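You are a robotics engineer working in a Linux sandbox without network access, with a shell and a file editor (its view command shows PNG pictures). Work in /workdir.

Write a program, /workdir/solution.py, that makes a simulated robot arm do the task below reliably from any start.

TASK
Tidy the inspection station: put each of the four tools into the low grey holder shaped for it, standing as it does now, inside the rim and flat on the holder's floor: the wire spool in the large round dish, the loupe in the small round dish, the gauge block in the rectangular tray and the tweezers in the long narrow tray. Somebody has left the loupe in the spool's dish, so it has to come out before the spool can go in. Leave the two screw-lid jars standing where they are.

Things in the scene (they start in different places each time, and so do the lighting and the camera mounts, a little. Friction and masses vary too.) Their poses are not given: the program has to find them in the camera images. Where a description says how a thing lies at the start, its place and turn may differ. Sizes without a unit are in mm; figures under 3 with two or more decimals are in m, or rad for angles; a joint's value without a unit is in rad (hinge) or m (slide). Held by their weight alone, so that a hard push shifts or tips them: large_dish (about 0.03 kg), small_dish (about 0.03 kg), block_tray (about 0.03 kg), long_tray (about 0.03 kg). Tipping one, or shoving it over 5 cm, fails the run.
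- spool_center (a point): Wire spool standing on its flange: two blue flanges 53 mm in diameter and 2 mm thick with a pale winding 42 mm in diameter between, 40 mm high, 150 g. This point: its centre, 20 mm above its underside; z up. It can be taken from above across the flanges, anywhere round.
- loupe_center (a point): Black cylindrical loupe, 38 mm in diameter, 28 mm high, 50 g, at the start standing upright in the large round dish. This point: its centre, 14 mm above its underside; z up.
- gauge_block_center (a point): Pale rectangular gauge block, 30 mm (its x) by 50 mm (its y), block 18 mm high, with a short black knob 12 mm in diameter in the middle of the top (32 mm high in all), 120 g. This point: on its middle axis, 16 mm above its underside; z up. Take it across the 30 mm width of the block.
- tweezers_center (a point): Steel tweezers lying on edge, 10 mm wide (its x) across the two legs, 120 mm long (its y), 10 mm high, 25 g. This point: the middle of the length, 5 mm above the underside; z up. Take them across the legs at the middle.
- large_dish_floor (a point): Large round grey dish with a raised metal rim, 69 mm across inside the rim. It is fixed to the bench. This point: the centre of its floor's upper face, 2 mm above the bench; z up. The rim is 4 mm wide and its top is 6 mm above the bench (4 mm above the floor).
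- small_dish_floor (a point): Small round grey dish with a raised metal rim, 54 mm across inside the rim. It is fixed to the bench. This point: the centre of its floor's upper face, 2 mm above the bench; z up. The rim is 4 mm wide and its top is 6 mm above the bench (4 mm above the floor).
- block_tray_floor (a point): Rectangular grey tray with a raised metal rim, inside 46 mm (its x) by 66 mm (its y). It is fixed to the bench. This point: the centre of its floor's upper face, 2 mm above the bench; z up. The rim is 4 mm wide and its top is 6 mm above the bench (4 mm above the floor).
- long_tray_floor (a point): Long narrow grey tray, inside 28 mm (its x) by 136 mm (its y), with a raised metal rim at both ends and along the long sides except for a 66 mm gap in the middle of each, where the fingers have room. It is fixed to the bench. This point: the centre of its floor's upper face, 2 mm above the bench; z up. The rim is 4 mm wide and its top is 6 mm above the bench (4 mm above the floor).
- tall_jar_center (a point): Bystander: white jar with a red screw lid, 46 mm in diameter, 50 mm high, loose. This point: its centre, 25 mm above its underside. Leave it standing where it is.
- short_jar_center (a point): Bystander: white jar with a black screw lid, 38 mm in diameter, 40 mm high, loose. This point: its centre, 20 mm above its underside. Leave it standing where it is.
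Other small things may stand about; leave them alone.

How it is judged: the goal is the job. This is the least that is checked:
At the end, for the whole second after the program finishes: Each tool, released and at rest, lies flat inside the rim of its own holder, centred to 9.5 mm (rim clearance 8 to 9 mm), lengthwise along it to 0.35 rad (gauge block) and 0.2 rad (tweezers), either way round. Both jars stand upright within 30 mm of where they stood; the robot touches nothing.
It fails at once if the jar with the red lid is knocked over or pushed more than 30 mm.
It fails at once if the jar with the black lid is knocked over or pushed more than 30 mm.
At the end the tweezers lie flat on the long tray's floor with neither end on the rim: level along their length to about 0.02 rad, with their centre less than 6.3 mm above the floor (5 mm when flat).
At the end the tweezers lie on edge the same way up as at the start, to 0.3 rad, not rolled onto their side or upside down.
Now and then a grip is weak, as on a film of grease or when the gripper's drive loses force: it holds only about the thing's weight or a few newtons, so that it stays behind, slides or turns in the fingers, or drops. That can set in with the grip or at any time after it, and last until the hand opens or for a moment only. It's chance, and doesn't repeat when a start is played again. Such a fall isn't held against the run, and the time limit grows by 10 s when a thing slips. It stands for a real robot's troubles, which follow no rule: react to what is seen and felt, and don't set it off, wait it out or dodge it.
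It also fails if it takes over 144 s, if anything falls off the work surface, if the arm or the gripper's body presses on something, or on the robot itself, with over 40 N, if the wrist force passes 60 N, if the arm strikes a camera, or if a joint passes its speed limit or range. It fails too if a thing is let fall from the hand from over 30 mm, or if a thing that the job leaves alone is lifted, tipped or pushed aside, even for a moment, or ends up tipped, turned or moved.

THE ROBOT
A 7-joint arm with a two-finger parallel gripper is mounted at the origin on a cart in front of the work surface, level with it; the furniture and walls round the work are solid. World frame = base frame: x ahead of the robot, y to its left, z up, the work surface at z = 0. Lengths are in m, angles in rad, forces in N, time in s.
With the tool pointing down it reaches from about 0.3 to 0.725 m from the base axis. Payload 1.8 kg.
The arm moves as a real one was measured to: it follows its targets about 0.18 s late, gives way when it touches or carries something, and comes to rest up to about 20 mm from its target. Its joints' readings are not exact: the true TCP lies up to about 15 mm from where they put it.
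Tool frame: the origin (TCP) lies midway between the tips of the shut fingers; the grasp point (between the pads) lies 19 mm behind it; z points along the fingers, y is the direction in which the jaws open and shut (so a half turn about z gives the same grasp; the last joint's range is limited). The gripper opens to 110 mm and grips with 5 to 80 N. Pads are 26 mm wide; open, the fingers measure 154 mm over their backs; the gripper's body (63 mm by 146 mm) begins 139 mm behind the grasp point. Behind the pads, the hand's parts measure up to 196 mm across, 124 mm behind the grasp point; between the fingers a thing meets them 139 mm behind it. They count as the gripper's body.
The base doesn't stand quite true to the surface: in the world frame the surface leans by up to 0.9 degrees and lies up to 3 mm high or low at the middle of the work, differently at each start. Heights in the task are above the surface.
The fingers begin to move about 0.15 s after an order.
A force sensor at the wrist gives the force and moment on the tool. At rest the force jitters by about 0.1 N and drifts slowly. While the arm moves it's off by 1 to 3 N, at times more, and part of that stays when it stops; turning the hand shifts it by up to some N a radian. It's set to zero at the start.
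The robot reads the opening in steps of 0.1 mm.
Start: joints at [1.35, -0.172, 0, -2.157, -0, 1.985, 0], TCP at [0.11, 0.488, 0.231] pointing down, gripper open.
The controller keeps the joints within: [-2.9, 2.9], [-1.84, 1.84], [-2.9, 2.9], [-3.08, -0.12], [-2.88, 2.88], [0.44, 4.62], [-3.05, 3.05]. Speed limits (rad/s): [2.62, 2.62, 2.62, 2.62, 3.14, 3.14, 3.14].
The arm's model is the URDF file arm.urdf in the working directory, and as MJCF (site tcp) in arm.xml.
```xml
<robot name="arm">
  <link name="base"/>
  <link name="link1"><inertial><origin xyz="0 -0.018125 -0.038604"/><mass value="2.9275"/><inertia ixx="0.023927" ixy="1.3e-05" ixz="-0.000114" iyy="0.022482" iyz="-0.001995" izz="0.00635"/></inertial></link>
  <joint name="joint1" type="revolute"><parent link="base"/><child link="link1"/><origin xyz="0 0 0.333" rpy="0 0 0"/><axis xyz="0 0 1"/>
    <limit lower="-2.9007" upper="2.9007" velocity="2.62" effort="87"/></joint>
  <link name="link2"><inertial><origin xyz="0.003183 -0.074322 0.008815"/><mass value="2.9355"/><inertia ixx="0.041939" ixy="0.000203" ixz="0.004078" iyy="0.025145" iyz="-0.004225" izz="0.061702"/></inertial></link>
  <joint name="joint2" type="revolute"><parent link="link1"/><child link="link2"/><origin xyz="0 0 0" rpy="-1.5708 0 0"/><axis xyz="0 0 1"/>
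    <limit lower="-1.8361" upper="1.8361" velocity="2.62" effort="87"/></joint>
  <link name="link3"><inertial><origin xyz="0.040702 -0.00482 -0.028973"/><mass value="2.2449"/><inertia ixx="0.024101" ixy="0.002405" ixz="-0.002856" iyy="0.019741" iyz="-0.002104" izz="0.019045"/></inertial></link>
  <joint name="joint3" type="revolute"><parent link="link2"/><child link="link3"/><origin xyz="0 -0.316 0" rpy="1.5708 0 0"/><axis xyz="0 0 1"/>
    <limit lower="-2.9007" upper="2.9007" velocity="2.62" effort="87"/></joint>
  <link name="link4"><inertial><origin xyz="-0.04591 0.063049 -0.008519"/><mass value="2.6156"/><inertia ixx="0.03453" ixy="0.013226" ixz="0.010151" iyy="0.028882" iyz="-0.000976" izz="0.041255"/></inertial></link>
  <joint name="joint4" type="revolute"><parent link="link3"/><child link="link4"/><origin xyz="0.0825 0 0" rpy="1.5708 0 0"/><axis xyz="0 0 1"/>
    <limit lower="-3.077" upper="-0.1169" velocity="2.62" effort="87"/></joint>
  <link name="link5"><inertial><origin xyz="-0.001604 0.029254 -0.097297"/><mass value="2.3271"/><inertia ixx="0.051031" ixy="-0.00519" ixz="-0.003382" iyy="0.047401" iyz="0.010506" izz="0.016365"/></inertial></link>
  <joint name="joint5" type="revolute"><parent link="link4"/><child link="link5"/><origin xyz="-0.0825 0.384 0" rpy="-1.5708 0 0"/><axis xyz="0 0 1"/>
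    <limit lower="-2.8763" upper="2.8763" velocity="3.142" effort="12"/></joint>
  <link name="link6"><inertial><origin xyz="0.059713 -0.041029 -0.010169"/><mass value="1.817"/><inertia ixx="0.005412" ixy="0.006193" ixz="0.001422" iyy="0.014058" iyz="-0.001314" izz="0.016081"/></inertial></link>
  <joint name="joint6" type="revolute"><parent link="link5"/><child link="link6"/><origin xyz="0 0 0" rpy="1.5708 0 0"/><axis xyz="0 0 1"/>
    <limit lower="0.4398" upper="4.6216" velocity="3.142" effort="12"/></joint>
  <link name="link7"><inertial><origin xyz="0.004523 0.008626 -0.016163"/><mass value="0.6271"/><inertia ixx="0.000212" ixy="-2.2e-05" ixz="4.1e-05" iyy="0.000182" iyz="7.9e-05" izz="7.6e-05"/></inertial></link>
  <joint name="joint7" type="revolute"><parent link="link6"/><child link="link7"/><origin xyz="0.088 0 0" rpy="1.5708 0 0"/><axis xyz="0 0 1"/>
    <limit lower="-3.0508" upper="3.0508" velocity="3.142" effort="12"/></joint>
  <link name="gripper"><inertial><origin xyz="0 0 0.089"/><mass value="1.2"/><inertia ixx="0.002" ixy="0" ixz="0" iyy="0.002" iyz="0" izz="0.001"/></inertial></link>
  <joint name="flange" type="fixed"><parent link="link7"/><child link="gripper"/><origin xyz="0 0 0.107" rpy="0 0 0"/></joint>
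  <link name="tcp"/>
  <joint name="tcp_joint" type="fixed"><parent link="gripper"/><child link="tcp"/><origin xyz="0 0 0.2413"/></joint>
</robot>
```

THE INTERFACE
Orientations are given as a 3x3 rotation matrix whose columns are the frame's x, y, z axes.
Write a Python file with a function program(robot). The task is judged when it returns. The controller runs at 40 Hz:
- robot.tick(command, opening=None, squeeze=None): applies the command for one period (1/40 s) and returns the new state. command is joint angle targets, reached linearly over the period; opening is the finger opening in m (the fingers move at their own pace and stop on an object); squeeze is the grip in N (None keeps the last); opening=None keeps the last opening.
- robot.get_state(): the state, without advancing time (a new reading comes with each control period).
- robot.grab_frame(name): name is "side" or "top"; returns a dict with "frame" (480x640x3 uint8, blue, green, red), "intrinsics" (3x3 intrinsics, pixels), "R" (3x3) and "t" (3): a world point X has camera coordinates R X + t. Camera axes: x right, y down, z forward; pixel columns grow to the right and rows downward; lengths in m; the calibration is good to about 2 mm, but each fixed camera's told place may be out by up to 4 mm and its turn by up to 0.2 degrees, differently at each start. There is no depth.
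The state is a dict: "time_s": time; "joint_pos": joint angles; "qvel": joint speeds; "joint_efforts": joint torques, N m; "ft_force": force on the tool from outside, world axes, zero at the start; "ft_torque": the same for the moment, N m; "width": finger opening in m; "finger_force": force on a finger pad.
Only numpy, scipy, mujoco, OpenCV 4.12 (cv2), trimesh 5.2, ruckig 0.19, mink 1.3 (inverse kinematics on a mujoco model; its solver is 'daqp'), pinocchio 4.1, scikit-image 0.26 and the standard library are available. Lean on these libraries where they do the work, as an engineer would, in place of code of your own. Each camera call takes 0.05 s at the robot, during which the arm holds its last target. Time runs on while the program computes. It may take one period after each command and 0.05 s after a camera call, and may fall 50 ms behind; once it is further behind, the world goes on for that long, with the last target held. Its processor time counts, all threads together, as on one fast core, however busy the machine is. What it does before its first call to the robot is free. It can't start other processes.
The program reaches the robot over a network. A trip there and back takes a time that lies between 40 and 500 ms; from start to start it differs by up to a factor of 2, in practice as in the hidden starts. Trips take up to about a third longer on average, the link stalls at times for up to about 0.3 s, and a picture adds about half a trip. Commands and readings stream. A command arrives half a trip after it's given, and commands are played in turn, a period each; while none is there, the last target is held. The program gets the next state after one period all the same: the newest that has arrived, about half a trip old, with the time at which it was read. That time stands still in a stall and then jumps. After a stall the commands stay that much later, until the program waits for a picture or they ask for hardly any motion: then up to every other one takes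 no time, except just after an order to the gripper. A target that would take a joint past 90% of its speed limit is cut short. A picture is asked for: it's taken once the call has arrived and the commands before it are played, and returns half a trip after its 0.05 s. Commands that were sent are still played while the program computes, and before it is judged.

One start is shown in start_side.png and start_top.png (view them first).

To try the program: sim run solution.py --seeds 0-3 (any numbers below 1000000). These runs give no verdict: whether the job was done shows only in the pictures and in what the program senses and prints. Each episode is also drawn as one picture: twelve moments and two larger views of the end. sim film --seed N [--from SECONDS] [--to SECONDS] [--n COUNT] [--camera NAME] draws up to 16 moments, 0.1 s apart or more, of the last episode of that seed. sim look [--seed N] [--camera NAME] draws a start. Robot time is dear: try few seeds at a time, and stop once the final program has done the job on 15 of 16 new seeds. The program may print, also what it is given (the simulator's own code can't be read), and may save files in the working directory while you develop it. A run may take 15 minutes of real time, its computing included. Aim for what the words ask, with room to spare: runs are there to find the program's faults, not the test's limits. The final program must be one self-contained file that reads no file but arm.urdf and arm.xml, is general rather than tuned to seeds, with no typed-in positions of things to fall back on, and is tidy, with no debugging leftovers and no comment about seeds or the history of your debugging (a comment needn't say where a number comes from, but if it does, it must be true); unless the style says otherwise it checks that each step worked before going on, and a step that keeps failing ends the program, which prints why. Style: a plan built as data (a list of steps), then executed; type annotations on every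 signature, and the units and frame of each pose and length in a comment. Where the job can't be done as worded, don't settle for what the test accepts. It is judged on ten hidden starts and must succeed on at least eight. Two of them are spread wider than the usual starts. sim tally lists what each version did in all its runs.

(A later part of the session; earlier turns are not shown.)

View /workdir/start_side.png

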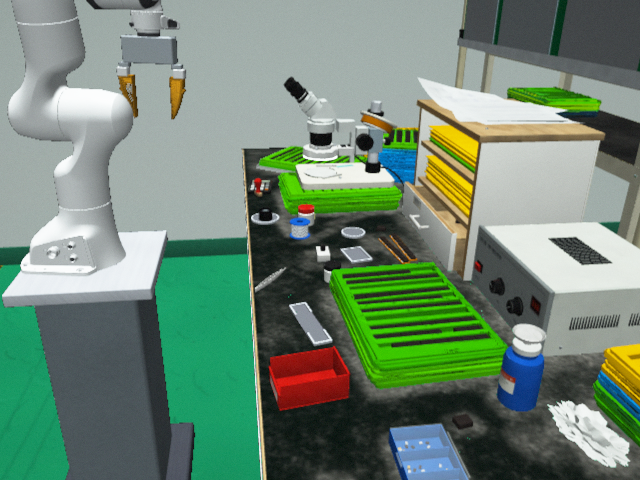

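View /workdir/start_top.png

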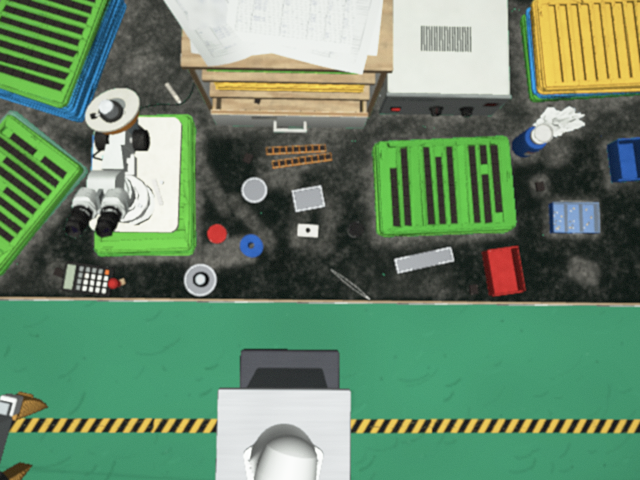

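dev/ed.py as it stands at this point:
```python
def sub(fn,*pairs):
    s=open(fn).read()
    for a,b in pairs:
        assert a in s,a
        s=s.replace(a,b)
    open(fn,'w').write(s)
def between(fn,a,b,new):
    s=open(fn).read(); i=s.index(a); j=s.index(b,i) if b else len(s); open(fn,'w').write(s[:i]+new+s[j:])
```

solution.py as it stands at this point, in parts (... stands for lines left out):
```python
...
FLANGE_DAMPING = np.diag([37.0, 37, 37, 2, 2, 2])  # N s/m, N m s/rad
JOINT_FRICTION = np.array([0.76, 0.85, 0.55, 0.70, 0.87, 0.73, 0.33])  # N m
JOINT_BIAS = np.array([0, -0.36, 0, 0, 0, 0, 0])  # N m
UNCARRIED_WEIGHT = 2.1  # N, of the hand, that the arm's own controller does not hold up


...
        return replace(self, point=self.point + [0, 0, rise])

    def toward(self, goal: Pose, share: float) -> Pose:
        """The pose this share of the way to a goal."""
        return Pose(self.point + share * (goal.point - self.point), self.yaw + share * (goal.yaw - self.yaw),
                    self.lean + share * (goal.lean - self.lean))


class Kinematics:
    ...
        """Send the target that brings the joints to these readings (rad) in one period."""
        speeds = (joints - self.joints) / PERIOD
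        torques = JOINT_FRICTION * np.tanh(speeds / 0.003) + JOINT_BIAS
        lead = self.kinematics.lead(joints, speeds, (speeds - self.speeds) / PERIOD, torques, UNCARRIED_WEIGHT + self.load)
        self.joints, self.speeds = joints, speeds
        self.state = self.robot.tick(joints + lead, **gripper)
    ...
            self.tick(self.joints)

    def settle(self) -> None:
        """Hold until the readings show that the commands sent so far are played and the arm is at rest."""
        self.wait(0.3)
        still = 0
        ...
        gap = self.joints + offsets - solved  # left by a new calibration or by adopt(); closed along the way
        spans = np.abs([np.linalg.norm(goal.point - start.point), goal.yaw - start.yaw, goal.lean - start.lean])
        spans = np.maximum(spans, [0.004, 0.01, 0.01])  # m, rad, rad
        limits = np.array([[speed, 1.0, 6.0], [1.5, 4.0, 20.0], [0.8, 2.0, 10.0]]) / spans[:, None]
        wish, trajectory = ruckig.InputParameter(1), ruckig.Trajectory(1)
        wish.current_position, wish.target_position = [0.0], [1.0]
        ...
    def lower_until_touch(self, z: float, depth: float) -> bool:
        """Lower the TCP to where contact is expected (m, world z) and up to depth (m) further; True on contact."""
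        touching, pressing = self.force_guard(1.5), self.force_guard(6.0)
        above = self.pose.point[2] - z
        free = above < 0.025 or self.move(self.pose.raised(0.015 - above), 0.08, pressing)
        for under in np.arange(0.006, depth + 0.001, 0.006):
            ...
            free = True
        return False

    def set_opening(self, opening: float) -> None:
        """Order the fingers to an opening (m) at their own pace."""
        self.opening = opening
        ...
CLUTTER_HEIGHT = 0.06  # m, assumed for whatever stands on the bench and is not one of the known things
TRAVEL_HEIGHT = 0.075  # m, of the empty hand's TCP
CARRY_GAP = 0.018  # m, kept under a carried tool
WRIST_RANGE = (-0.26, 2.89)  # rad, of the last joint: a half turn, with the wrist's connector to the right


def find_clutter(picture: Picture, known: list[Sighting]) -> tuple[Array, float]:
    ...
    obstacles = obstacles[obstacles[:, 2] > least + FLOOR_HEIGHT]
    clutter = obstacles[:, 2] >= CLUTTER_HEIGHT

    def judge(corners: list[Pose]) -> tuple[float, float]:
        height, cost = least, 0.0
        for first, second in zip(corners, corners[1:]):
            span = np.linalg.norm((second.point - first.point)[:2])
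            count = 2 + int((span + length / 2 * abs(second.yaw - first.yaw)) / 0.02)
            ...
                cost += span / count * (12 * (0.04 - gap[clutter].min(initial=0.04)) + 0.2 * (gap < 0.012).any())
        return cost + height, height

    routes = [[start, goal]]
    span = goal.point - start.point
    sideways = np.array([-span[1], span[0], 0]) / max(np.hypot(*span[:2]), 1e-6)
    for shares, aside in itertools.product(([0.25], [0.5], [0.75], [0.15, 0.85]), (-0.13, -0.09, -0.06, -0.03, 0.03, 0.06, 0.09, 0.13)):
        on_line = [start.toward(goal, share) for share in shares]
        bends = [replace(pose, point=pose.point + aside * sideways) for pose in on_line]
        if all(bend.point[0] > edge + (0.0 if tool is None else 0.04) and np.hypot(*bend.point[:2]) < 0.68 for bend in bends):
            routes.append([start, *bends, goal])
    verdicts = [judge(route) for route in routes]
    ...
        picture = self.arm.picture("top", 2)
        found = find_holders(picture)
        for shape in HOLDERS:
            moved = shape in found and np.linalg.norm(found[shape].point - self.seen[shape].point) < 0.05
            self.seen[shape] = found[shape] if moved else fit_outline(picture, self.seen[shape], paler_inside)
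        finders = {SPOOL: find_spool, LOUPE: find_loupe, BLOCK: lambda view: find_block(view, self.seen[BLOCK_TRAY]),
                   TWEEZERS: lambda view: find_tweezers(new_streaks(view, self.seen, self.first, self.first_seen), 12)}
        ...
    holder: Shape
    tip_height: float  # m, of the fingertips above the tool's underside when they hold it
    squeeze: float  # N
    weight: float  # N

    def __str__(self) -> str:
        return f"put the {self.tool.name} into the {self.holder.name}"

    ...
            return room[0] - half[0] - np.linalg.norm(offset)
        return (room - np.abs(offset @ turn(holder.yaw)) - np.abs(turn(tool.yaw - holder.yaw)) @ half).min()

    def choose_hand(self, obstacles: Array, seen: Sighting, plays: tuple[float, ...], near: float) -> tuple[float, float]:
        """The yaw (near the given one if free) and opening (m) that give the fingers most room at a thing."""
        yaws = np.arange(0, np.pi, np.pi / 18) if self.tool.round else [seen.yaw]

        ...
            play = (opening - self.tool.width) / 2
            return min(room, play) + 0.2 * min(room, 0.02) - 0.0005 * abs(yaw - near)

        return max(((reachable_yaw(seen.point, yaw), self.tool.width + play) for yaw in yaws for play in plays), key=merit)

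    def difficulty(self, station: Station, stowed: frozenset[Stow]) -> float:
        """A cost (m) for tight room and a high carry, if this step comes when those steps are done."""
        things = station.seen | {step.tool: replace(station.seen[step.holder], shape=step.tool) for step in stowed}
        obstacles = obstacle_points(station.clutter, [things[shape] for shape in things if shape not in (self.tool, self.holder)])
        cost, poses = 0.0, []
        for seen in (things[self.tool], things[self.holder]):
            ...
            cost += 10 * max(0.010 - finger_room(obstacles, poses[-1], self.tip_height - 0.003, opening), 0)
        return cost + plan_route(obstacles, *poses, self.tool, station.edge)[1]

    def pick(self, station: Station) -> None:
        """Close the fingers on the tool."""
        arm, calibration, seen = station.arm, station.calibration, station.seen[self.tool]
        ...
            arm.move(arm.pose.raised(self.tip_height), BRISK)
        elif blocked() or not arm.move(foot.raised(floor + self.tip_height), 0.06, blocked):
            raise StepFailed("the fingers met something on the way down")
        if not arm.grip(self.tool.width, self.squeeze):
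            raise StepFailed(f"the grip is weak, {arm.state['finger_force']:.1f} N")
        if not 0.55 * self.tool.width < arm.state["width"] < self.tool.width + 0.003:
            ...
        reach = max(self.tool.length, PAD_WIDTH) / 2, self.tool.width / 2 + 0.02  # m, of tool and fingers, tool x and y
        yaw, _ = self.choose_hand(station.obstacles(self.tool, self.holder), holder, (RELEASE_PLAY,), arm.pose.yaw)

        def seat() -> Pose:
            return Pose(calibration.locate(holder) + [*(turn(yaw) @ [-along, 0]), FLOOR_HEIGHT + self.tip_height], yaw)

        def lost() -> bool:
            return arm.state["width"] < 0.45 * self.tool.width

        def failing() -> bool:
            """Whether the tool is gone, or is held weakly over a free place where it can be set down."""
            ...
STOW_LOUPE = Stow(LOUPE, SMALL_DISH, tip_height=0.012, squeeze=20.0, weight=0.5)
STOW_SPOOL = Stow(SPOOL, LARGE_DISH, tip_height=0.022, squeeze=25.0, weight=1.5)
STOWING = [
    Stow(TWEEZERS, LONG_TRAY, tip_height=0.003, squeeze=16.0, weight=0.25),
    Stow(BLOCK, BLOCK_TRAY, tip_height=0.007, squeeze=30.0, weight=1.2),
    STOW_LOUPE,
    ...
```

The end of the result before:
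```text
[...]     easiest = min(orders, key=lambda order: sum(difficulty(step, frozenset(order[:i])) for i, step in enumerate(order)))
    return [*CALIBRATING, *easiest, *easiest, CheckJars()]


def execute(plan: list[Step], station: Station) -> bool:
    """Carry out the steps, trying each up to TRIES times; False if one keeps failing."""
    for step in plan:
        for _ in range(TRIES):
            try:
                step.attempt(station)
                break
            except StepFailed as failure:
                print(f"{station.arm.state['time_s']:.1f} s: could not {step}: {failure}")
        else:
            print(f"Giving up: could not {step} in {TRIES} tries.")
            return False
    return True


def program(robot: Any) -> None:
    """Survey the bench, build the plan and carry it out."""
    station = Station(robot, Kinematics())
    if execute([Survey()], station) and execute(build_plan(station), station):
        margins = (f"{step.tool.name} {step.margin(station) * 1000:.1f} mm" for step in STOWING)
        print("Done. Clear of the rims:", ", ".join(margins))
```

```bash
cd /workdir; python - <<'E'
import sys; sys.path.insert(0,'dev')
from ed import *
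M='src/e_motion.py'; J='src/f_job.py'; A='src/d_arm.py'
sub(A,("UNCARRIED_WEIGHT =","WRIST_RANGE = (-0.26, 2.89)  # rad, of the last joint at work: a half turn, with the wrist's connector to the right\nUNCARRIED_WEIGHT ="),
('''        """The pose this share of the way to a goal."""
        return Pose(self.point + share * (goal.point - self.point), self.yaw + share * (goal.yaw - self.yaw),
                    self.lean + share * (goal.lean - self.lean))
''','''        """The pose this share of the way to a goal, turned no further than the last joint can go."""
        point = self.point + share * (goal.point - self.point)
        yaw = max(self.yaw + share * (goal.yaw - self.yaw), np.arctan2(point[1], point[0]) - WRIST_RANGE[1] - 0.04)
        return Pose(point, yaw, self.lean + share * (goal.lean - self.lean))
'''))
sub(M,("WRIST_RANGE = (-0.26, 2.89)  # rad, of the last joint: a half turn, with the wrist's connector to the right\n","DETOURS = (-0.13, -0.09, -0.06, -0.03, 0.03, 0.06, 0.09, 0.13)  # m, of a bend from the straight route\n"),
("(-0.13, -0.09, -0.06, -0.03, 0.03, 0.06, 0.09, 0.13)):","DETOURS):"),
("        if all(bend.point[0] > edge + (0.0 if tool is None else 0.04) and","        if all(bend.point[0] > nearest and"),
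("    routes = [[start, goal]]\n","    routes = [[start, goal]]\n    nearest = edge if tool is None else edge + 0.04  # m, world x\n"),
("        lead = self.kinematics.lead(joints, speeds, (speeds - self.speeds) / PERIOD, torques, UNCARRIED_WEIGHT + self.load)","        accelerations = (speeds - self.speeds) / PERIOD\n        lead = self.kinematics.lead(joints, speeds, accelerations, torques, UNCARRIED_WEIGHT + self.load)"),
('"""Hold until the readings show that the commands sent so far are played and the arm is at rest."""','"""Hold for the link\'s delay, and then until fresh readings show the arm at rest."""'),
("        limits = np.array([[speed, 1.0, 6.0], [1.5, 4.0, 20.0], [0.8, 2.0, 10.0]]) / spans[:, None]","        rates = np.array([[speed, 1.0, 6.0], [1.5, 4.0, 20.0], [0.8, 2.0, 10.0]])  # speed, acceleration, jerk of each\n        limits = rates / spans[:, None]"),
("    def judge(corners: list[Pose]) -> tuple[float, float]:\n","    def judge(corners: list[Pose]) -> tuple[float, float]:\n        \"\"\"A cost for height, length, nearness to clutter and way over things; and the height (m).\"\"\"\n"))
between(M,'        above = self.pose.point[2] - z','    def set_opening','''        if self.pose.point[2] > z + 0.025:
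            self.move(self.pose.raised(z + 0.015 - self.pose.point[2]), 0.08, pressing)
        for under in np.arange(0.006, depth + 0.001, 0.006):
            if not pressing():
                self.move(self.pose.raised(z - under - self.pose.point[2]), 0.025, pressing)
            self.settle()
            if self.tcp[2] - self.pose.point[2] > 0.002 and touching():
                self.adopt()
                return True
        return False

''')
between(J,'    def pick(self','        if not arm.grip','''    def reach_down(self, station: Station, foot: Pose, floor: float) -> None:
        """Lower the open fingers round the tool, which stands at a height floor (m) above foot, on the bench."""
        arm = station.arm
        blocked = arm.force_guard(6.0)
        stages = [(self.tool.height + 0.010, BRISK)]  # m above the bench, m/s
        if not self.touch_first:
            stages.append((floor + self.tip_height, 0.06))
        if not all(arm.move(foot.raised(height), speed, blocked) for height, speed in stages):
            raise StepFailed("the fingers met something on the way down")
        if self.touch_first:
            z = foot.point[2] + floor  # m, world
            if not arm.lower_until_touch(z, 0.018) or arm.tcp[2] > z + 0.008:
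                raise StepFailed("the fingertips did not find the bench beside the tool")
            station.calibration.learn_touch(arm.readings, floor, 0.002 if floor else 0.0007)
            arm.adopt()
            arm.move(arm.pose.raised(self.tip_height), BRISK)

    def pick(self, station: Station) -> None:
        """Close the fingers on the tool."""
        arm, calibration, seen = station.arm, station.calibration, station.seen[self.tool]
        easy_yaw = np.arctan2(seen.point[1], seen.point[0]) - 0.8
        yaw, opening = self.choose_hand(station.obstacles(self.tool), seen, GRIP_PLAYS, easy_yaw)
        station.travel(Pose(calibration.locate(seen), yaw), opening)
        station.watch_fingers("side")
        arm.adopt()
        on_holder = any(station.seen[shape].covers(seen.point) for shape in HOLDERS)
        self.reach_down(station, Pose(calibration.locate(seen), yaw), FLOOR_HEIGHT if on_holder else 0.0)
''')
sub(J,("    weight: float  # N\n","    weight: float  # N\n    touch_first: bool = False  # for a low tool: find the bench with the fingertips before gripping\n"),("weight=0.25)","weight=0.25, touch_first=True)"),
("    def choose_hand(self, obstacles: Array, seen: Sighting, plays: tuple[float, ...], near: float) -> tuple[float, float]:","    def choose_hand(self, obstacles: Array, seen: Sighting, plays: tuple[float, ...],\n                    near: float) -> tuple[float, float]:"),
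("        return max(((reachable_yaw(seen.point, yaw), self.tool.width + play) for yaw in yaws for play in plays), key=merit)","        choices = [(reachable_yaw(seen.point, yaw), self.tool.width + play) for yaw in yaws for play in plays]\n        return max(choices, key=merit)"),
("        obstacles = obstacle_points(station.clutter, [things[shape] for shape in things if shape not in (self.tool, self.holder)])","        others = [seen for shape, seen in things.items() if shape not in (self.tool, self.holder)]\n        obstacles = obstacle_points(station.clutter, others)"),
("            moved = shape in found and np.linalg.norm(found[shape].point - self.seen[shape].point) < 0.05\n            self.seen[shape] = found[shape] if moved else","            near = shape in found and np.linalg.norm(found[shape].point - self.seen[shape].point) < 0.05\n            self.seen[shape] = found[shape] if near else"),
("        def seat() -> Pose:\n","        def seat() -> Pose:\n            \"\"\"The hand's pose with the tool seated, by the latest calibration.\"\"\"\n"),
("        def lost() -> bool:\n","        def lost() -> bool:\n            \"\"\"Whether the fingers have closed on nothing.\"\"\"\n"))
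E
cat src/[a-f]_*.py > solution.py; awk 'length>120{print FNR": "$0}' solution.py; sed -n '1,/^class Calibration/p' solution.py
```

```text
146:     return least_squares(lambda x: matrix @ x - wanted, start, lambda x: matrix, loss="soft_l1", f_scale=scale, max_nfev=10).x
217:     return cv2.warpPerspective(picture.image, homography, MAP_XY.shape[1::-1], flags=cv2.INTER_LINEAR | cv2.WARP_INVERSE_MAP)
267:         outlines, _ = cv2.findContours((paleness > threshold).astype(np.uint8), cv2.RETR_EXTERNAL, cv2.CHAIN_APPROX_SIMPLE)
279:                     best[shape] = misfit, Sighting(shape, np.array([*corners.mean(0), 0.005]), np.arctan2(along[1], along[0]))
302:     return find_tinted(picture, TALL_JAR, lambda colours: np.maximum(colours[..., 2] - colours[..., :2].max(-1), 0), 0.045)
350:     return Sighting(BLOCK, knob.point, fit_outline(picture, Sighting(BLOCK, middle, yaws[np.argmax(scores)]), paler_inside).yaw)
410: def new_streaks(picture: Picture, seen: dict[Shape, Sighting], first: Picture, first_seen: dict[Shape, Sighting]) -> Array:
420:         evidence[covered] = np.clip(6 * change_on_holder(picture, seen[shape], first, first_seen[shape])[covered], 0, 50)
"""Tidy the inspection station: put the four tools into their holders.

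The top camera finds the things. The fingers, seen by both cameras and touched to the bench, calibrate
the arm against the cameras. The job is built as a list of steps and then executed; each tool is checked
in a new picture and stowed again if it is not seated.

Lengths are in m, angles in rad, forces in N, times in s. Points are in the world (base) frame unless a
comment says otherwise; a "height" is measured from the bench, a "yaw" about world z from world x.
"""
from __future__ import annotations

import functools
import itertools
from dataclasses import dataclass, replace
from typing import Any, Callable

import cv2
import mink
import mujoco
import numpy as np
import ruckig
from scipy import ndimage
from scipy.optimize import least_squares
from scipy.spatial.transform import Rotation
from skimage.morphology import convex_hull_image

Array = np.ndarray
EdgeTest = Callable[[Array, Array], Array]  # which edges are a thing's, given the colours inside and outside

cv2.setNumThreads(1)


class StepFailed(Exception):
    """A step did not work; the message says why."""


# ---------------------------------------------------------------- the things


@dataclass(frozen=True)
class Shape:
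    """A thing's outline from above. A yaw of the thing is that of its length."""

    name: str
    length: float  # m, outside
    width: float  # m, outside
    height: float  # m, of its top above its underside
    round: bool

    def outline(self, count: int = 48) -> tuple[Array, Array]:
        """Points on the outline (m) and outward normals, in the thing's frame (x along its length)."""
        if self.round:
            angles = np.linspace(0, 2 * np.pi, count, endpoint=False)
            normals = np.c_[np.cos(angles), np.sin(angles)]
            return normals * self.length / 2, normals
        half = np.array([self.length, self.width]) / 2
        normals = np.repeat([[1.0, 0], [0, 1], [-1, 0], [0, -1]], count // 4, axis=0)
        along = np.tile(np.linspace(-1, 1, count // 4), 4)[:, None]
        return normals * half + along * np.abs(normals[:, ::-1]) * (half - 0.005), normals


LARGE_DISH = Shape("large dish", 0.077, 0.077, 0.006, True)
SMALL_DISH = Shape("small dish", 0.062, 0.062, 0.006, True)
BLOCK_TRAY = Shape("block tray", 0.074, 0.054, 0.006, False)
LONG_TRAY = Shape("long tray", 0.144, 0.036, 0.006, False)
SPOOL = Shape("spool", 0.053, 0.053, 0.040, True)
LOUPE = Shape("loupe", 0.038, 0.038, 0.028, True)
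BLOCK = Shape("gauge block", 0.050, 0.030, 0.032, False)
TWEEZERS = Shape("tweezers", 0.120, 0.010, 0.010, False)
TALL_JAR = Shape("red-lidded jar", 0.046, 0.046, 0.050, True)
SHORT_JAR = Shape("black-lidded jar", 0.038, 0.038, 0.040, True)
HOLDERS = (LARGE_DISH, SMALL_DISH, BLOCK_TRAY, LONG_TRAY)
KNOB = Shape("knob", 0.012, 0.012, BLOCK.height, True)
BLOCK_BODY_HEIGHT = 0.018  # m, of the block without its knob
FLOOR_HEIGHT = 0.002  # m, of a holder's floor
RIM_WIDTH = 0.004  # m


def turn(yaw: float) -> Array:
    """The 2x2 rotation by yaw."""
    return np.array([[np.cos(yaw), -np.sin(yaw)], [np.sin(yaw), np.cos(yaw)]])


def fold(angle: float) -> float:
    """The angle brought into a quarter turn either side of zero, for what is alike both ways round."""
    return (angle + np.pi / 2) % np.pi - np.pi / 2


# ---------------------------------------------------------------- cameras


@dataclass(frozen=True)
class Camera:
    """A pinhole camera: a world point X (m) has camera coordinates rotation X + shift."""

    intrinsics: Array  # pixels
    rotation: Array
    shift: Array  # m

    def project(self, points: Array) -> Array:
        """Pixels (column, row) of world points (m)."""
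        rays = (points @ self.rotation.T + self.shift) @ self.intrinsics.T
        return rays[..., :2] / rays[..., 2:]

    @property
    def place(self) -> Array:
        """Where the camera is (m, world)."""
        return -self.rotation.T @ self.shift

    def point_at(self, pixel: Array, z: float) -> Array:
        """The world point (m) with this z that a pixel shows."""
        direction = self.rotation.T @ np.linalg.solve(self.intrinsics, [*pixel, 1.0])
        return self.place + direction * (z - self.place[2]) / direction[2]

    def corrected(self, error: Array) -> Camera:
        """This camera moved by error[:3] (m, world) and turned about itself by error[3:] (rad, world)."""
        rotation = self.rotation @ Rotation.from_rotvec(error[3:]).as_matrix().T
        return Camera(self.intrinsics, rotation, -rotation @ (self.place + error[:3]))


@dataclass(frozen=True)
class Picture:
    """An image with the camera's calibration as told."""

    image: Array  # float32; blue, green, red
    camera: Camera

    def sample(self, pixels: Array) -> Array:
        """Colours at a 2-D array of pixels (column, row)."""
        return cv2.remap(self.image, pixels.astype(np.float32), None, cv2.INTER_LINEAR)


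def edge_offsets(picture: Picture, pixels: Array, normals: Array) -> tuple[Array, Array, Array]:
    """How far (pixels) the colour edge lies outside each outline point, and the colours inside and outside."""
    steps = np.linspace(-2.0, 2.0, 9)
    colours = picture.sample(pixels[:, None] + steps[None, :, None] * normals[:, None])
    inside, outside = colours[:, 0], colours[:, -1]
    contrast = inside - outside
    share = np.einsum("nsc,nc->ns", colours - outside[:, None], contrast) / (np.sum(contrast**2, 1)[:, None] + 1)
    return steps[0] + np.trapezoid(np.clip(share, 0, 1), steps, axis=1), inside, outside


def robust_solve(matrix: Array, wanted: Array, scale: float) -> Array:
    """Solve matrix x = wanted, giving less weight to rows that miss by more than scale."""
    start = np.linalg.lstsq(matrix, wanted)[0]
    return least_squares(lambda x: matrix @ x - wanted, start, lambda x: matrix, loss="soft_l1", f_scale=scale, max_nfev=10).x


def best_match(values: Array, template: Array) -> tuple[float, Array]:
    """The highest correlation of a template with a map, and the cell (row, column) under its centre."""
    _, score, _, corner = cv2.minMaxLoc(cv2.filter2D(values, -1, template.astype(np.float32)))
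    return score, np.array(corner[::-1])


# ---------------------------------------------------------------- finding things from above

CELL = 0.002  # m, the side of a map cell; a map's rows run along world x and its columns along world y
MAP_XY = np.stack(np.meshgrid(np.arange(0.30, 0.76, CELL), np.arange(-0.56, 0.56, CELL), indexing="ij"), -1)
IN_REACH = np.linalg.norm(MAP_XY, axis=-1) < 0.745


@dataclass(frozen=True)
class Sighting:
    """Where a thing appears, by the top camera's calibration as told and a bench at z = 0."""

    shape: Shape
    point: Array  # m, world: its middle, at the height of the feature by which it was found
    yaw: float = 0.0

    def covers(self, point: Array) -> bool:
        """Whether a point (m, world) lies within the thing's outline."""
        return bool(cells(self.shape, self.yaw, 0, (point - self.point)[:2]))


def cells(shape: Shape, yaw: float, margin: float, offsets: Array) -> Array:
    """Which offsets (m, world xy, from a thing's middle) lie in its outline grown by margin (m)."""
    local = offsets @ turn(yaw)
    if shape.round:
        return np.hypot(local[..., 0], local[..., 1]) < shape.length / 2 + margin
    return (np.abs(local[..., 0]) < shape.length / 2 + margin) & (np.abs(local[..., 1]) < shape.width / 2 + margin)


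def footprint(seen: Sighting, margin: float) -> Array:
    """The map cells that a thing covers, grown by margin (m)."""
    return cells(seen.shape, seen.yaw, margin, MAP_XY - seen.point[:2])


def patch(radius: float) -> Array:
    """Offsets (m, world xy) of the cells of a square template reaching radius (m) from its centre."""
    steps = np.arange(-round(radius / CELL), round(radius / CELL) + 1) * CELL
    return np.stack(np.meshgrid(steps, steps, indexing="ij"), -1)


def ring(inner: float, outer: float) -> Array:
    """A template that averages between two radii (m)."""
    radii = np.linalg.norm(patch(outer), axis=-1)
    mask = (radii >= inner) & (radii <= outer)
    return (mask / mask.sum()).astype(np.float32)


def ring_statistics(values: Array, inner: float, outer: float) -> tuple[Array, Array]:
    """Mean and standard deviation of a map between two radii (m) round each cell."""
    mean = cv2.filter2D(values, -1, ring(inner, outer))
    return mean, np.sqrt(np.maximum(cv2.filter2D(values**2, -1, ring(inner, outer)) - mean**2, 0))


def disc(diameter: float) -> Array:
    """A round structuring element of about this diameter (m)."""
    return (ring(0, diameter / 2) > 0).astype(np.uint8)


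def plan_view(picture: Picture, height: float) -> Array:
    """The map of the colours seen on the level plane at this height (m)."""
    camera = picture.camera
    cell_to_world = np.array([[0, CELL, MAP_XY[0, 0, 0]], [CELL, 0, MAP_XY[0, 0, 1]], [0, 0, height], [0, 0, 1]])
    homography = camera.intrinsics @ np.c_[camera.rotation, camera.shift] @ cell_to_world
    return cv2.warpPerspective(picture.image, homography, MAP_XY.shape[1::-1], flags=cv2.INTER_LINEAR | cv2.WARP_INVERSE_MAP)


def peak(score: Array, shape: Shape, height: float, least: float) -> Sighting:
    """The best cell within reach of a map of scores made at this height (m), if it scores enough."""
    cell = np.unravel_index(np.argmax(np.where(IN_REACH, score, -np.inf)), score.shape)
    if score[cell] < least:
        raise StepFailed(f"the {shape.name} is not to be seen standing anywhere within reach")
    return Sighting(shape, np.array([*MAP_XY[cell], height]))


def fit_outline(picture: Picture, guess: Sighting, plausible: EdgeTest) -> Sighting:
    """Refine a sighting on those edges whose colours inside and outside are plausible for the thing."""
    points, normals = guess.shape.outline()
    pose = np.array([*guess.point[:2], guess.yaw, 0.0])  # x, y (m, world), yaw, growth of the outline (m)
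    for _ in range(4):
        outward = normals @ turn(pose[2]).T
        arms = points @ turn(pose[2]).T + pose[3] * outward
        world = np.c_[pose[:2] + arms, np.full(len(arms), guess.point[2])]
        pixels = picture.camera.project(world)
        steps = picture.camera.project(world + np.c_[outward, np.zeros(len(arms))] * CELL) - pixels
        scale = np.linalg.norm(steps, axis=1)  # pixels a cell
        offsets, inside, outside = edge_offsets(picture, pixels, steps / scale[:, None])
        good = plausible(inside, outside)
        if good.sum() < len(good) / 4:
            break
        leverage = (arms[:, 0] * outward[:, 1] - arms[:, 1] * outward[:, 0]) / 0.03
        matrix = np.vstack([np.c_[outward, leverage, np.ones(len(arms))][good], 0.3 * np.eye(4)])
        step = robust_solve(matrix, np.r_[(offsets / scale)[good], np.zeros(4)], 0.2)
        pose += step * CELL * [1, 1, 1 / 0.03, 1]
    return Sighting(guess.shape, np.array([*pose[:2], guess.point[2]]), 0.0 if guess.shape.round else pose[2])


def paler_inside(inside: Array, outside: Array) -> Array:
    """Edges of something pale against something darker."""
    return inside.min(1) > outside.min(1) + 25


def blueness(colours: Array) -> Array:
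    """How far blue stands above red and green together, in grey levels."""
    return colours[..., 0] - (colours[..., 1] + colours[..., 2]) / 2


def find_holders(picture: Picture) -> dict[Shape, Sighting]:
    """The holders: the pale blobs that best match their sizes, at whichever threshold."""
    view = plan_view(picture, 0.005)
    paleness = np.where(blueness(view) > 45, 255, view.min(2))
    best: dict[Shape, tuple[float, Sighting]] = {}
    for threshold in range(91, 190, 14):
        solid = np.zeros(paleness.shape, np.uint8)
        outlines, _ = cv2.findContours((paleness > threshold).astype(np.uint8), cv2.RETR_EXTERNAL, cv2.CHAIN_APPROX_SIMPLE)
        cv2.drawContours(solid, outlines, -1, 1, cv2.FILLED)
        solid = cv2.morphologyEx(solid, cv2.MORPH_OPEN, disc(0.014))
        for outline in cv2.findContours(solid, cv2.RETR_EXTERNAL, cv2.CHAIN_APPROX_SIMPLE)[0]:
            corners = cv2.boxPoints(cv2.minAreaRect(outline))[:, ::-1] * CELL + MAP_XY[0, 0]
            across, along = sorted((corners[1] - corners[0], corners[2] - corners[1]), key=np.linalg.norm)
            length, width = np.linalg.norm(along), np.linalg.norm(across)
            fill = cv2.contourArea(outline) * CELL**2 / max(length * width, CELL**2)
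            for shape in HOLDERS:
                misfit = (abs(length - shape.length) + abs(width - shape.width)
                          + 0.06 * abs(fill - (0.79 if shape.round else 0.9)))  # m
                if misfit < best.get(shape, (0.018,))[0] and np.linalg.norm(corners.mean(0)) < 0.745:
                    best[shape] = misfit, Sighting(shape, np.array([*corners.mean(0), 0.005]), np.arctan2(along[1], along[0]))
    return {shape: fit_outline(picture, guess, paler_inside) for shape, (_, guess) in best.items()}


def find_tinted(picture: Picture, shape: Shape, tint: Callable[[Array], Array], height: float) -> Sighting:
    """A round thing by the middle of its tinted parts, which are centred at this height (m)."""
    values = tint(plan_view(picture, height))
    radius = shape.length / 2
    inside, spread = ring_statistics(values, 0.45 * radius, radius - 0.005)
    outside = cv2.filter2D(values, -1, ring(radius + 0.005, radius + 0.010))
    guess = peak(inside - outside - spread, shape, height, 60)
    near = footprint(guess, 0.012)
    tinted = near & (values > 0.45 * np.median(values[footprint(guess, -0.005)]))
    return Sighting(shape, np.array([*MAP_XY[convex_hull_image(tinted)].mean(0), height]))


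def find_spool(picture: Picture) -> Sighting:
    """The spool, by its two blue flanges."""
    return find_tinted(picture, SPOOL, blueness, SPOOL.height / 2)


def find_tall_jar(picture: Picture) -> Sighting:
    """The tall jar, by its red lid."""
    return find_tinted(picture, TALL_JAR, lambda colours: np.maximum(colours[..., 2] - colours[..., :2].max(-1), 0), 0.045)


def find_short_jar(picture: Picture) -> Sighting:
    """The short jar, by its lid: as dark as the bench, but even and less green."""
    view = plan_view(picture, SHORT_JAR.height)
    grey = view.mean(2)
    bench = ((grey < 115) & (np.ptp(view, axis=2) < 28)).astype(np.float32)
    purple = view[..., 0] + view[..., 2] - 2 * view[..., 1] - 0.1 * grey
    inside, spread = ring_statistics(purple, 0, 0.016)
    around = cv2.filter2D(bench, -1, ring(0.021, 0.029))
    outside = cv2.filter2D(purple * bench, -1, ring(0.021, 0.029)) / np.maximum(around, 0.01)
    roughness = ring_statistics(grey, 0, 0.015)[1]
    on_bench = (cv2.filter2D(bench, -1, ring(0, 0.016)) > 0.95) & (around > 0.5)
    return peak(np.where(on_bench, inside - outside - spread - 0.5 * roughness, 0), SHORT_JAR, SHORT_JAR.height, 1.5)


def find_loupe(picture: Picture) -> Sighting:
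    """The loupe, by its bright lens in a black ring."""
    height = 0.017  # m, at which the lens appears when seen through the barrel
    grey = plan_view(picture, height).min(2)
    lens, lens_spread = ring_statistics(grey, 0, 0.010)
    barrel, barrel_spread = ring_statistics(grey, 0.0145, 0.018)
    guess = peak(lens - barrel - lens_spread - barrel_spread, LOUPE, height, 68)
    return replace(fit_outline(picture, replace(guess, shape=replace(LOUPE, length=0.026)), paler_inside), shape=LOUPE)


def find_block(picture: Picture, tray: Sighting | None = None) -> Sighting:
    """The gauge block: placed by its black knob on white, turned by the edges of its body."""
    height = (BLOCK.height + BLOCK_BODY_HEIGHT) / 2  # m, of the knob's middle
    grey = plan_view(picture, height).min(2)
    white, spread = ring_statistics(grey, 0.009, 0.012)
    knob = peak(white - spread - cv2.filter2D(grey, -1, ring(0, 0.004)), BLOCK, height, 95)
    knob = fit_outline(picture, replace(knob, shape=KNOB), lambda inside, outside: paler_inside(outside, inside))
    middle = np.array([*knob.point[:2], BLOCK_BODY_HEIGHT])
    offsets = patch(0.034)
    colours = picture.sample(picture.camera.project(middle + np.dstack([offsets, 0 * offsets[..., 0]])))
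    top = np.median(colours[np.abs(np.linalg.norm(offsets, axis=-1) - 0.0115) < 0.001], axis=0)
    unlike = np.linalg.norm(cv2.GaussianBlur(colours, (0, 0), 0.6) - top, axis=-1)
    surroundings = np.median(unlike[np.abs(np.linalg.norm(offsets, axis=-1) - 0.0235) < 0.0035])
    unlike = np.minimum(unlike / max(surroundings, 6), 1)
    yaws = np.linspace(0, np.pi, 90, endpoint=False)
    scores = []
    for yaw in yaws:
        small, body, large = (cells(BLOCK, yaw, margin, offsets) for margin in (-0.004, 0, 0.004))
        scores.append(unlike[large & ~body].mean() - unlike[body & ~small].mean())
    if tray is not None and np.linalg.norm((knob.point - tray.point)[:2]) < 0.012:
        scores += 0.08 * np.cos(2 * (yaws - tray.yaw))  # decides only where the tray's floor is as pale as the block
    return Sighting(BLOCK, knob.point, fit_outline(picture, Sighting(BLOCK, middle, yaws[np.argmax(scores)]), paler_inside).yaw)


def find_tweezers(evidence: Array, least: float) -> Sighting:
    """The tweezers, as the straight streak of their length in a map of evidence, if it scores least or more."""
    coarse = cv2.resize(np.minimum(evidence, 40) * IN_REACH, None, fx=0.5, fy=0.5, interpolation=cv2.INTER_AREA)
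    offsets = 2 * patch(0.032)
    matches = []
    for yaw in np.linspace(0, np.pi, 40, endpoint=False):
        core = cells(TWEEZERS, yaw, 0, offsets)
        flanks = cells(replace(TWEEZERS, width=0.044), yaw, 0, offsets) & ~cells(TWEEZERS, yaw, 0.003, offsets)
        matches.append((*best_match(coarse, core / core.sum() - flanks / flanks.sum()), yaw))
    score, cell, yaw = max(matches, key=lambda match: match[0])
    if score < least:
        raise StepFailed("the tweezers are not to be seen anywhere within reach")
    middle = MAP_XY[tuple(2 * cell)].copy()
    along, across = np.arange(-0.080, 0.0801, 0.001), np.arange(-0.009, 0.0091, 0.001)  # m, tweezers' frame
    local = np.stack(np.meshgrid(along, across, indexing="ij"), -1)
    for _ in range(4):
        where = (middle + local @ turn(yaw).T - MAP_XY[0, 0]) / CELL
        strip = ndimage.map_coordinates(evidence, np.moveaxis(where, -1, 0), order=1)
        strip = np.maximum(strip - 0.25 * np.percentile(strip, 90), 0)
        body = np.abs(along) < 0.055
        mass = strip[body].sum(1) + 1e-6
        slope, side = np.polyfit(along[body], strip[body] @ across / mass, 1, w=np.sqrt(mass))
        profile = strip[:, np.abs(across) < 0.0045].max(1)
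        profile = np.minimum(profile / (0.7 * np.median(profile[body]) + 1e-6), 1)
        shifts = np.arange(-0.015, 0.0151, 0.0005)
        ends = np.abs(along[None] - shifts[:, None]) - TWEEZERS.length / 2
        shift = shifts[np.argmin((np.tanh(ends / 0.003) + ends / 0.003 * np.exp(-0.5 * (ends / 0.003) ** 2)) @ profile)]
        middle, yaw = middle + turn(yaw) @ [shift, side], yaw + slope
    return Sighting(TWEEZERS, np.array([*middle, 0.008]), yaw)


def streaks(picture: Picture, things: list[Sighting]) -> Array:
    """A map of evidence for the tweezers: thin pale things on the bench, away from these things."""
    view = plan_view(picture, 0.008)
    evidence = cv2.morphologyEx(view.min(2), cv2.MORPH_TOPHAT, disc(0.020))
    coloured = cv2.morphologyEx((np.ptp(view, axis=2) > 45).astype(np.uint8), cv2.MORPH_OPEN, disc(0.006))
    evidence[cv2.dilate(coloured, disc(0.016)) > 0] = 0
    for seen in things:
        evidence[footprint(seen, 0.004)] = 0
    busy = cv2.filter2D(evidence, -1, ring(0, 0.020)) > 50  # a pattern, not a single streak
    evidence[cv2.dilate(busy.astype(np.uint8), disc(0.030)) > 0] = 0
    return evidence


def change_on_holder(picture: Picture, holder: Sighting, first: Picture, at_first: Sighting) -> Array:
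    """A map of how much (grey levels) a holder looks other than at first, beyond noise and what its moving explains."""
    twist = fold(holder.yaw - at_first.yaw)
    places = (MAP_XY - holder.point[:2]) @ turn(twist) + at_first.point[:2]  # m, world: each cell's place at first
    where = ((places - MAP_XY[0, 0]) / CELL).astype(np.float32)
    before = cv2.remap(plan_view(first, 0.008), where[..., 1], where[..., 0], cv2.INTER_LINEAR)
    change = cv2.GaussianBlur(plan_view(picture, 0.008) - before, (0, 0), 0.6)
    drift = np.median(change[footprint(holder, -RIM_WIDTH)], axis=0)  # of the exposure
    moved = np.linalg.norm((holder.point - at_first.point)[:2]) + abs(twist) * holder.shape.length / 2  # m
    edges = cv2.morphologyEx(before.mean(2), cv2.MORPH_GRADIENT, np.ones((5, 5), np.uint8))
    return np.linalg.norm(change - drift, axis=2) - 2.0 - np.interp(moved, [0.0003, 0.001], [0.05, 0.35]) * edges


def new_streaks(picture: Picture, seen: dict[Shape, Sighting], first: Picture, first_seen: dict[Shape, Sighting]) -> Array:
    """Streaks where the tweezers first lay or the picture has changed, and any change on a vacant holder."""
    change = np.abs(plan_view(picture, 0.008) - plan_view(first, 0.008)).max(2)
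    evidence = streaks(picture, [seen[shape] for shape in HOLDERS])
    evidence[(cv2.dilate(change, disc(0.006)) < 15) & ~footprint(first_seen[TWEEZERS], 0.006)] = 0
    others = [seen[shape] for shape in (SPOOL, LOUPE, BLOCK) if shape in seen]
    for shape in HOLDERS:
        if any(seen[shape].covers(other.point) for other in others):
            continue
        covered = footprint(seen[shape], 0.004) & ~footprint(first_seen[LOUPE], 0.010)
        evidence[covered] = np.clip(6 * change_on_holder(picture, seen[shape], first, first_seen[shape])[covered], 0, 50)
    for other in others:
        evidence[footprint(other, 0.010)] = 0
    return evidence


# ---------------------------------------------------------------- calibration

PAD_WIDTH = 0.026  # m
FINGER_DEPTHS = np.array([0.0, 0.020, 0.040, 0.060, 0.090])  # m, back from the tip
FINGER_THICKNESS = np.array([0.002, 0.013, 0.0215, 0.0285, 0.036])  # m, at those depths
FINGER_MARK = np.array([0.0, 0.0, -0.030])  # m, tool frame: the point that a view of the fingers locates


def is_orange(colours: Array) -> Array:
    """Which colours are those of the fingers, in light or shade."""
    blue, green, red = np.moveaxis(colours, -1, 0)
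    return (red - blue > 0.45 * red) & (red > 60) & (green > 0.52 * red) & (green < 0.83 * red)


def finger_edge(inside: Array, outside: Array) -> Array:
    """Edges of a finger against anything else."""
    return is_orange(inside) & ~is_orange(outside)


def holder_edge(inside: Array, outside: Array) -> Array:
    """Edges of a pale holder against the dark bench, and not against something coloured that hides it."""
    return (inside.min(-1) > 100) & (outside.min(-1) < 100) & (np.ptp(outside, axis=-1) < 35)


def silhouette(camera: Camera, corners: Array) -> tuple[Array, Array, Array]:
    """Pixels round a convex body with these corners (m, world), outward normals and the world points."""
    seen = camera.project(corners)
    hull = cv2.convexHull(seen.astype(np.float32), returnPoints=False).ravel()
    edges = seen[np.roll(hull, -1)] - seen[hull]
    lengths = np.linalg.norm(edges, axis=1)
    place = np.interp(np.arange(0.5, lengths.sum(), 1.0), np.r_[0, np.cumsum(lengths)], np.arange(len(hull) + 1))
    edge, share = place.astype(int), (place % 1)[:, None]
    points = (1 - share) * corners[hull[edge]] + share * corners[np.roll(hull, -1)[edge]]
    return camera.project(points), (edges[:, ::-1] * [1, -1] / lengths[:, None])[edge], points


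def finger_outline(camera: Camera, tcp: Array, axes: Array, opening: float) -> tuple[Array, Array]:
    """Pixels round the front parts of both fingers, and outward normals; tcp (m) and axes in the world."""
    pixels, normals = [], []
    for side in (-1, 1):
        corners = np.array([[x, side * (opening / 2 + y), -depth]
                            for depth, thickness in zip(FINGER_DEPTHS, FINGER_THICKNESS)
                            for x in (-PAD_WIDTH / 2, PAD_WIDTH / 2) for y in (0, thickness)])  # m, tool frame
        around, outward, points = silhouette(camera, tcp + corners @ axes.T)
        front = (tcp - points) @ axes[:, 2] < 0.065
        pixels.append(around[front])
        normals.append(outward[front])
    return np.vstack(pixels), np.vstack(normals)


def outline_shift(picture: Picture, pixels: Array, normals: Array, plausible: EdgeTest,
                  least: float) -> tuple[Array, Array] | None:
    """How far (pixels) a thing appears from its expected outline, and the covariance.

    None if less than the share least of the outline shows.
    """
    shifts = np.mgrid[-8:9, -8:9].reshape(2, -1).T.astype(float)
    inside = picture.sample(shifts[:, None] + (pixels - 1.2 * normals))
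    outside = picture.sample(shifts[:, None] + (pixels + 1.2 * normals))
    bearings = np.round(np.arctan2(normals[:, 1], normals[:, 0]) / (np.pi / 2)).astype(int) % 4
    weights = 1 / np.sqrt(np.bincount(bearings)[bearings])  # so that short sides count beside long ones
    rough = np.r_[shifts[np.argmax(plausible(inside, outside) @ weights)], 0.0]
    fit = rough.copy()  # column, row, growth of the outline
    for _ in range(3):
        offsets, inside, outside = edge_offsets(picture, pixels + fit[:2] + fit[2] * normals, normals)
        good = plausible(inside, outside)
        if good.sum() < max(25, least * len(good)):
            return None
        matrix = np.vstack([np.c_[normals, np.ones(len(normals))][good], np.diag([0.3, 0.3, 4.0])])
        fit += robust_solve(matrix, np.r_[offsets[good], matrix[-3:] @ (rough - fit)], 0.3)
    return fit[:2], 2 * np.linalg.inv(matrix.T @ matrix)[:2, :2] + 0.2**2 * np.eye(2)


class Calibration:
```

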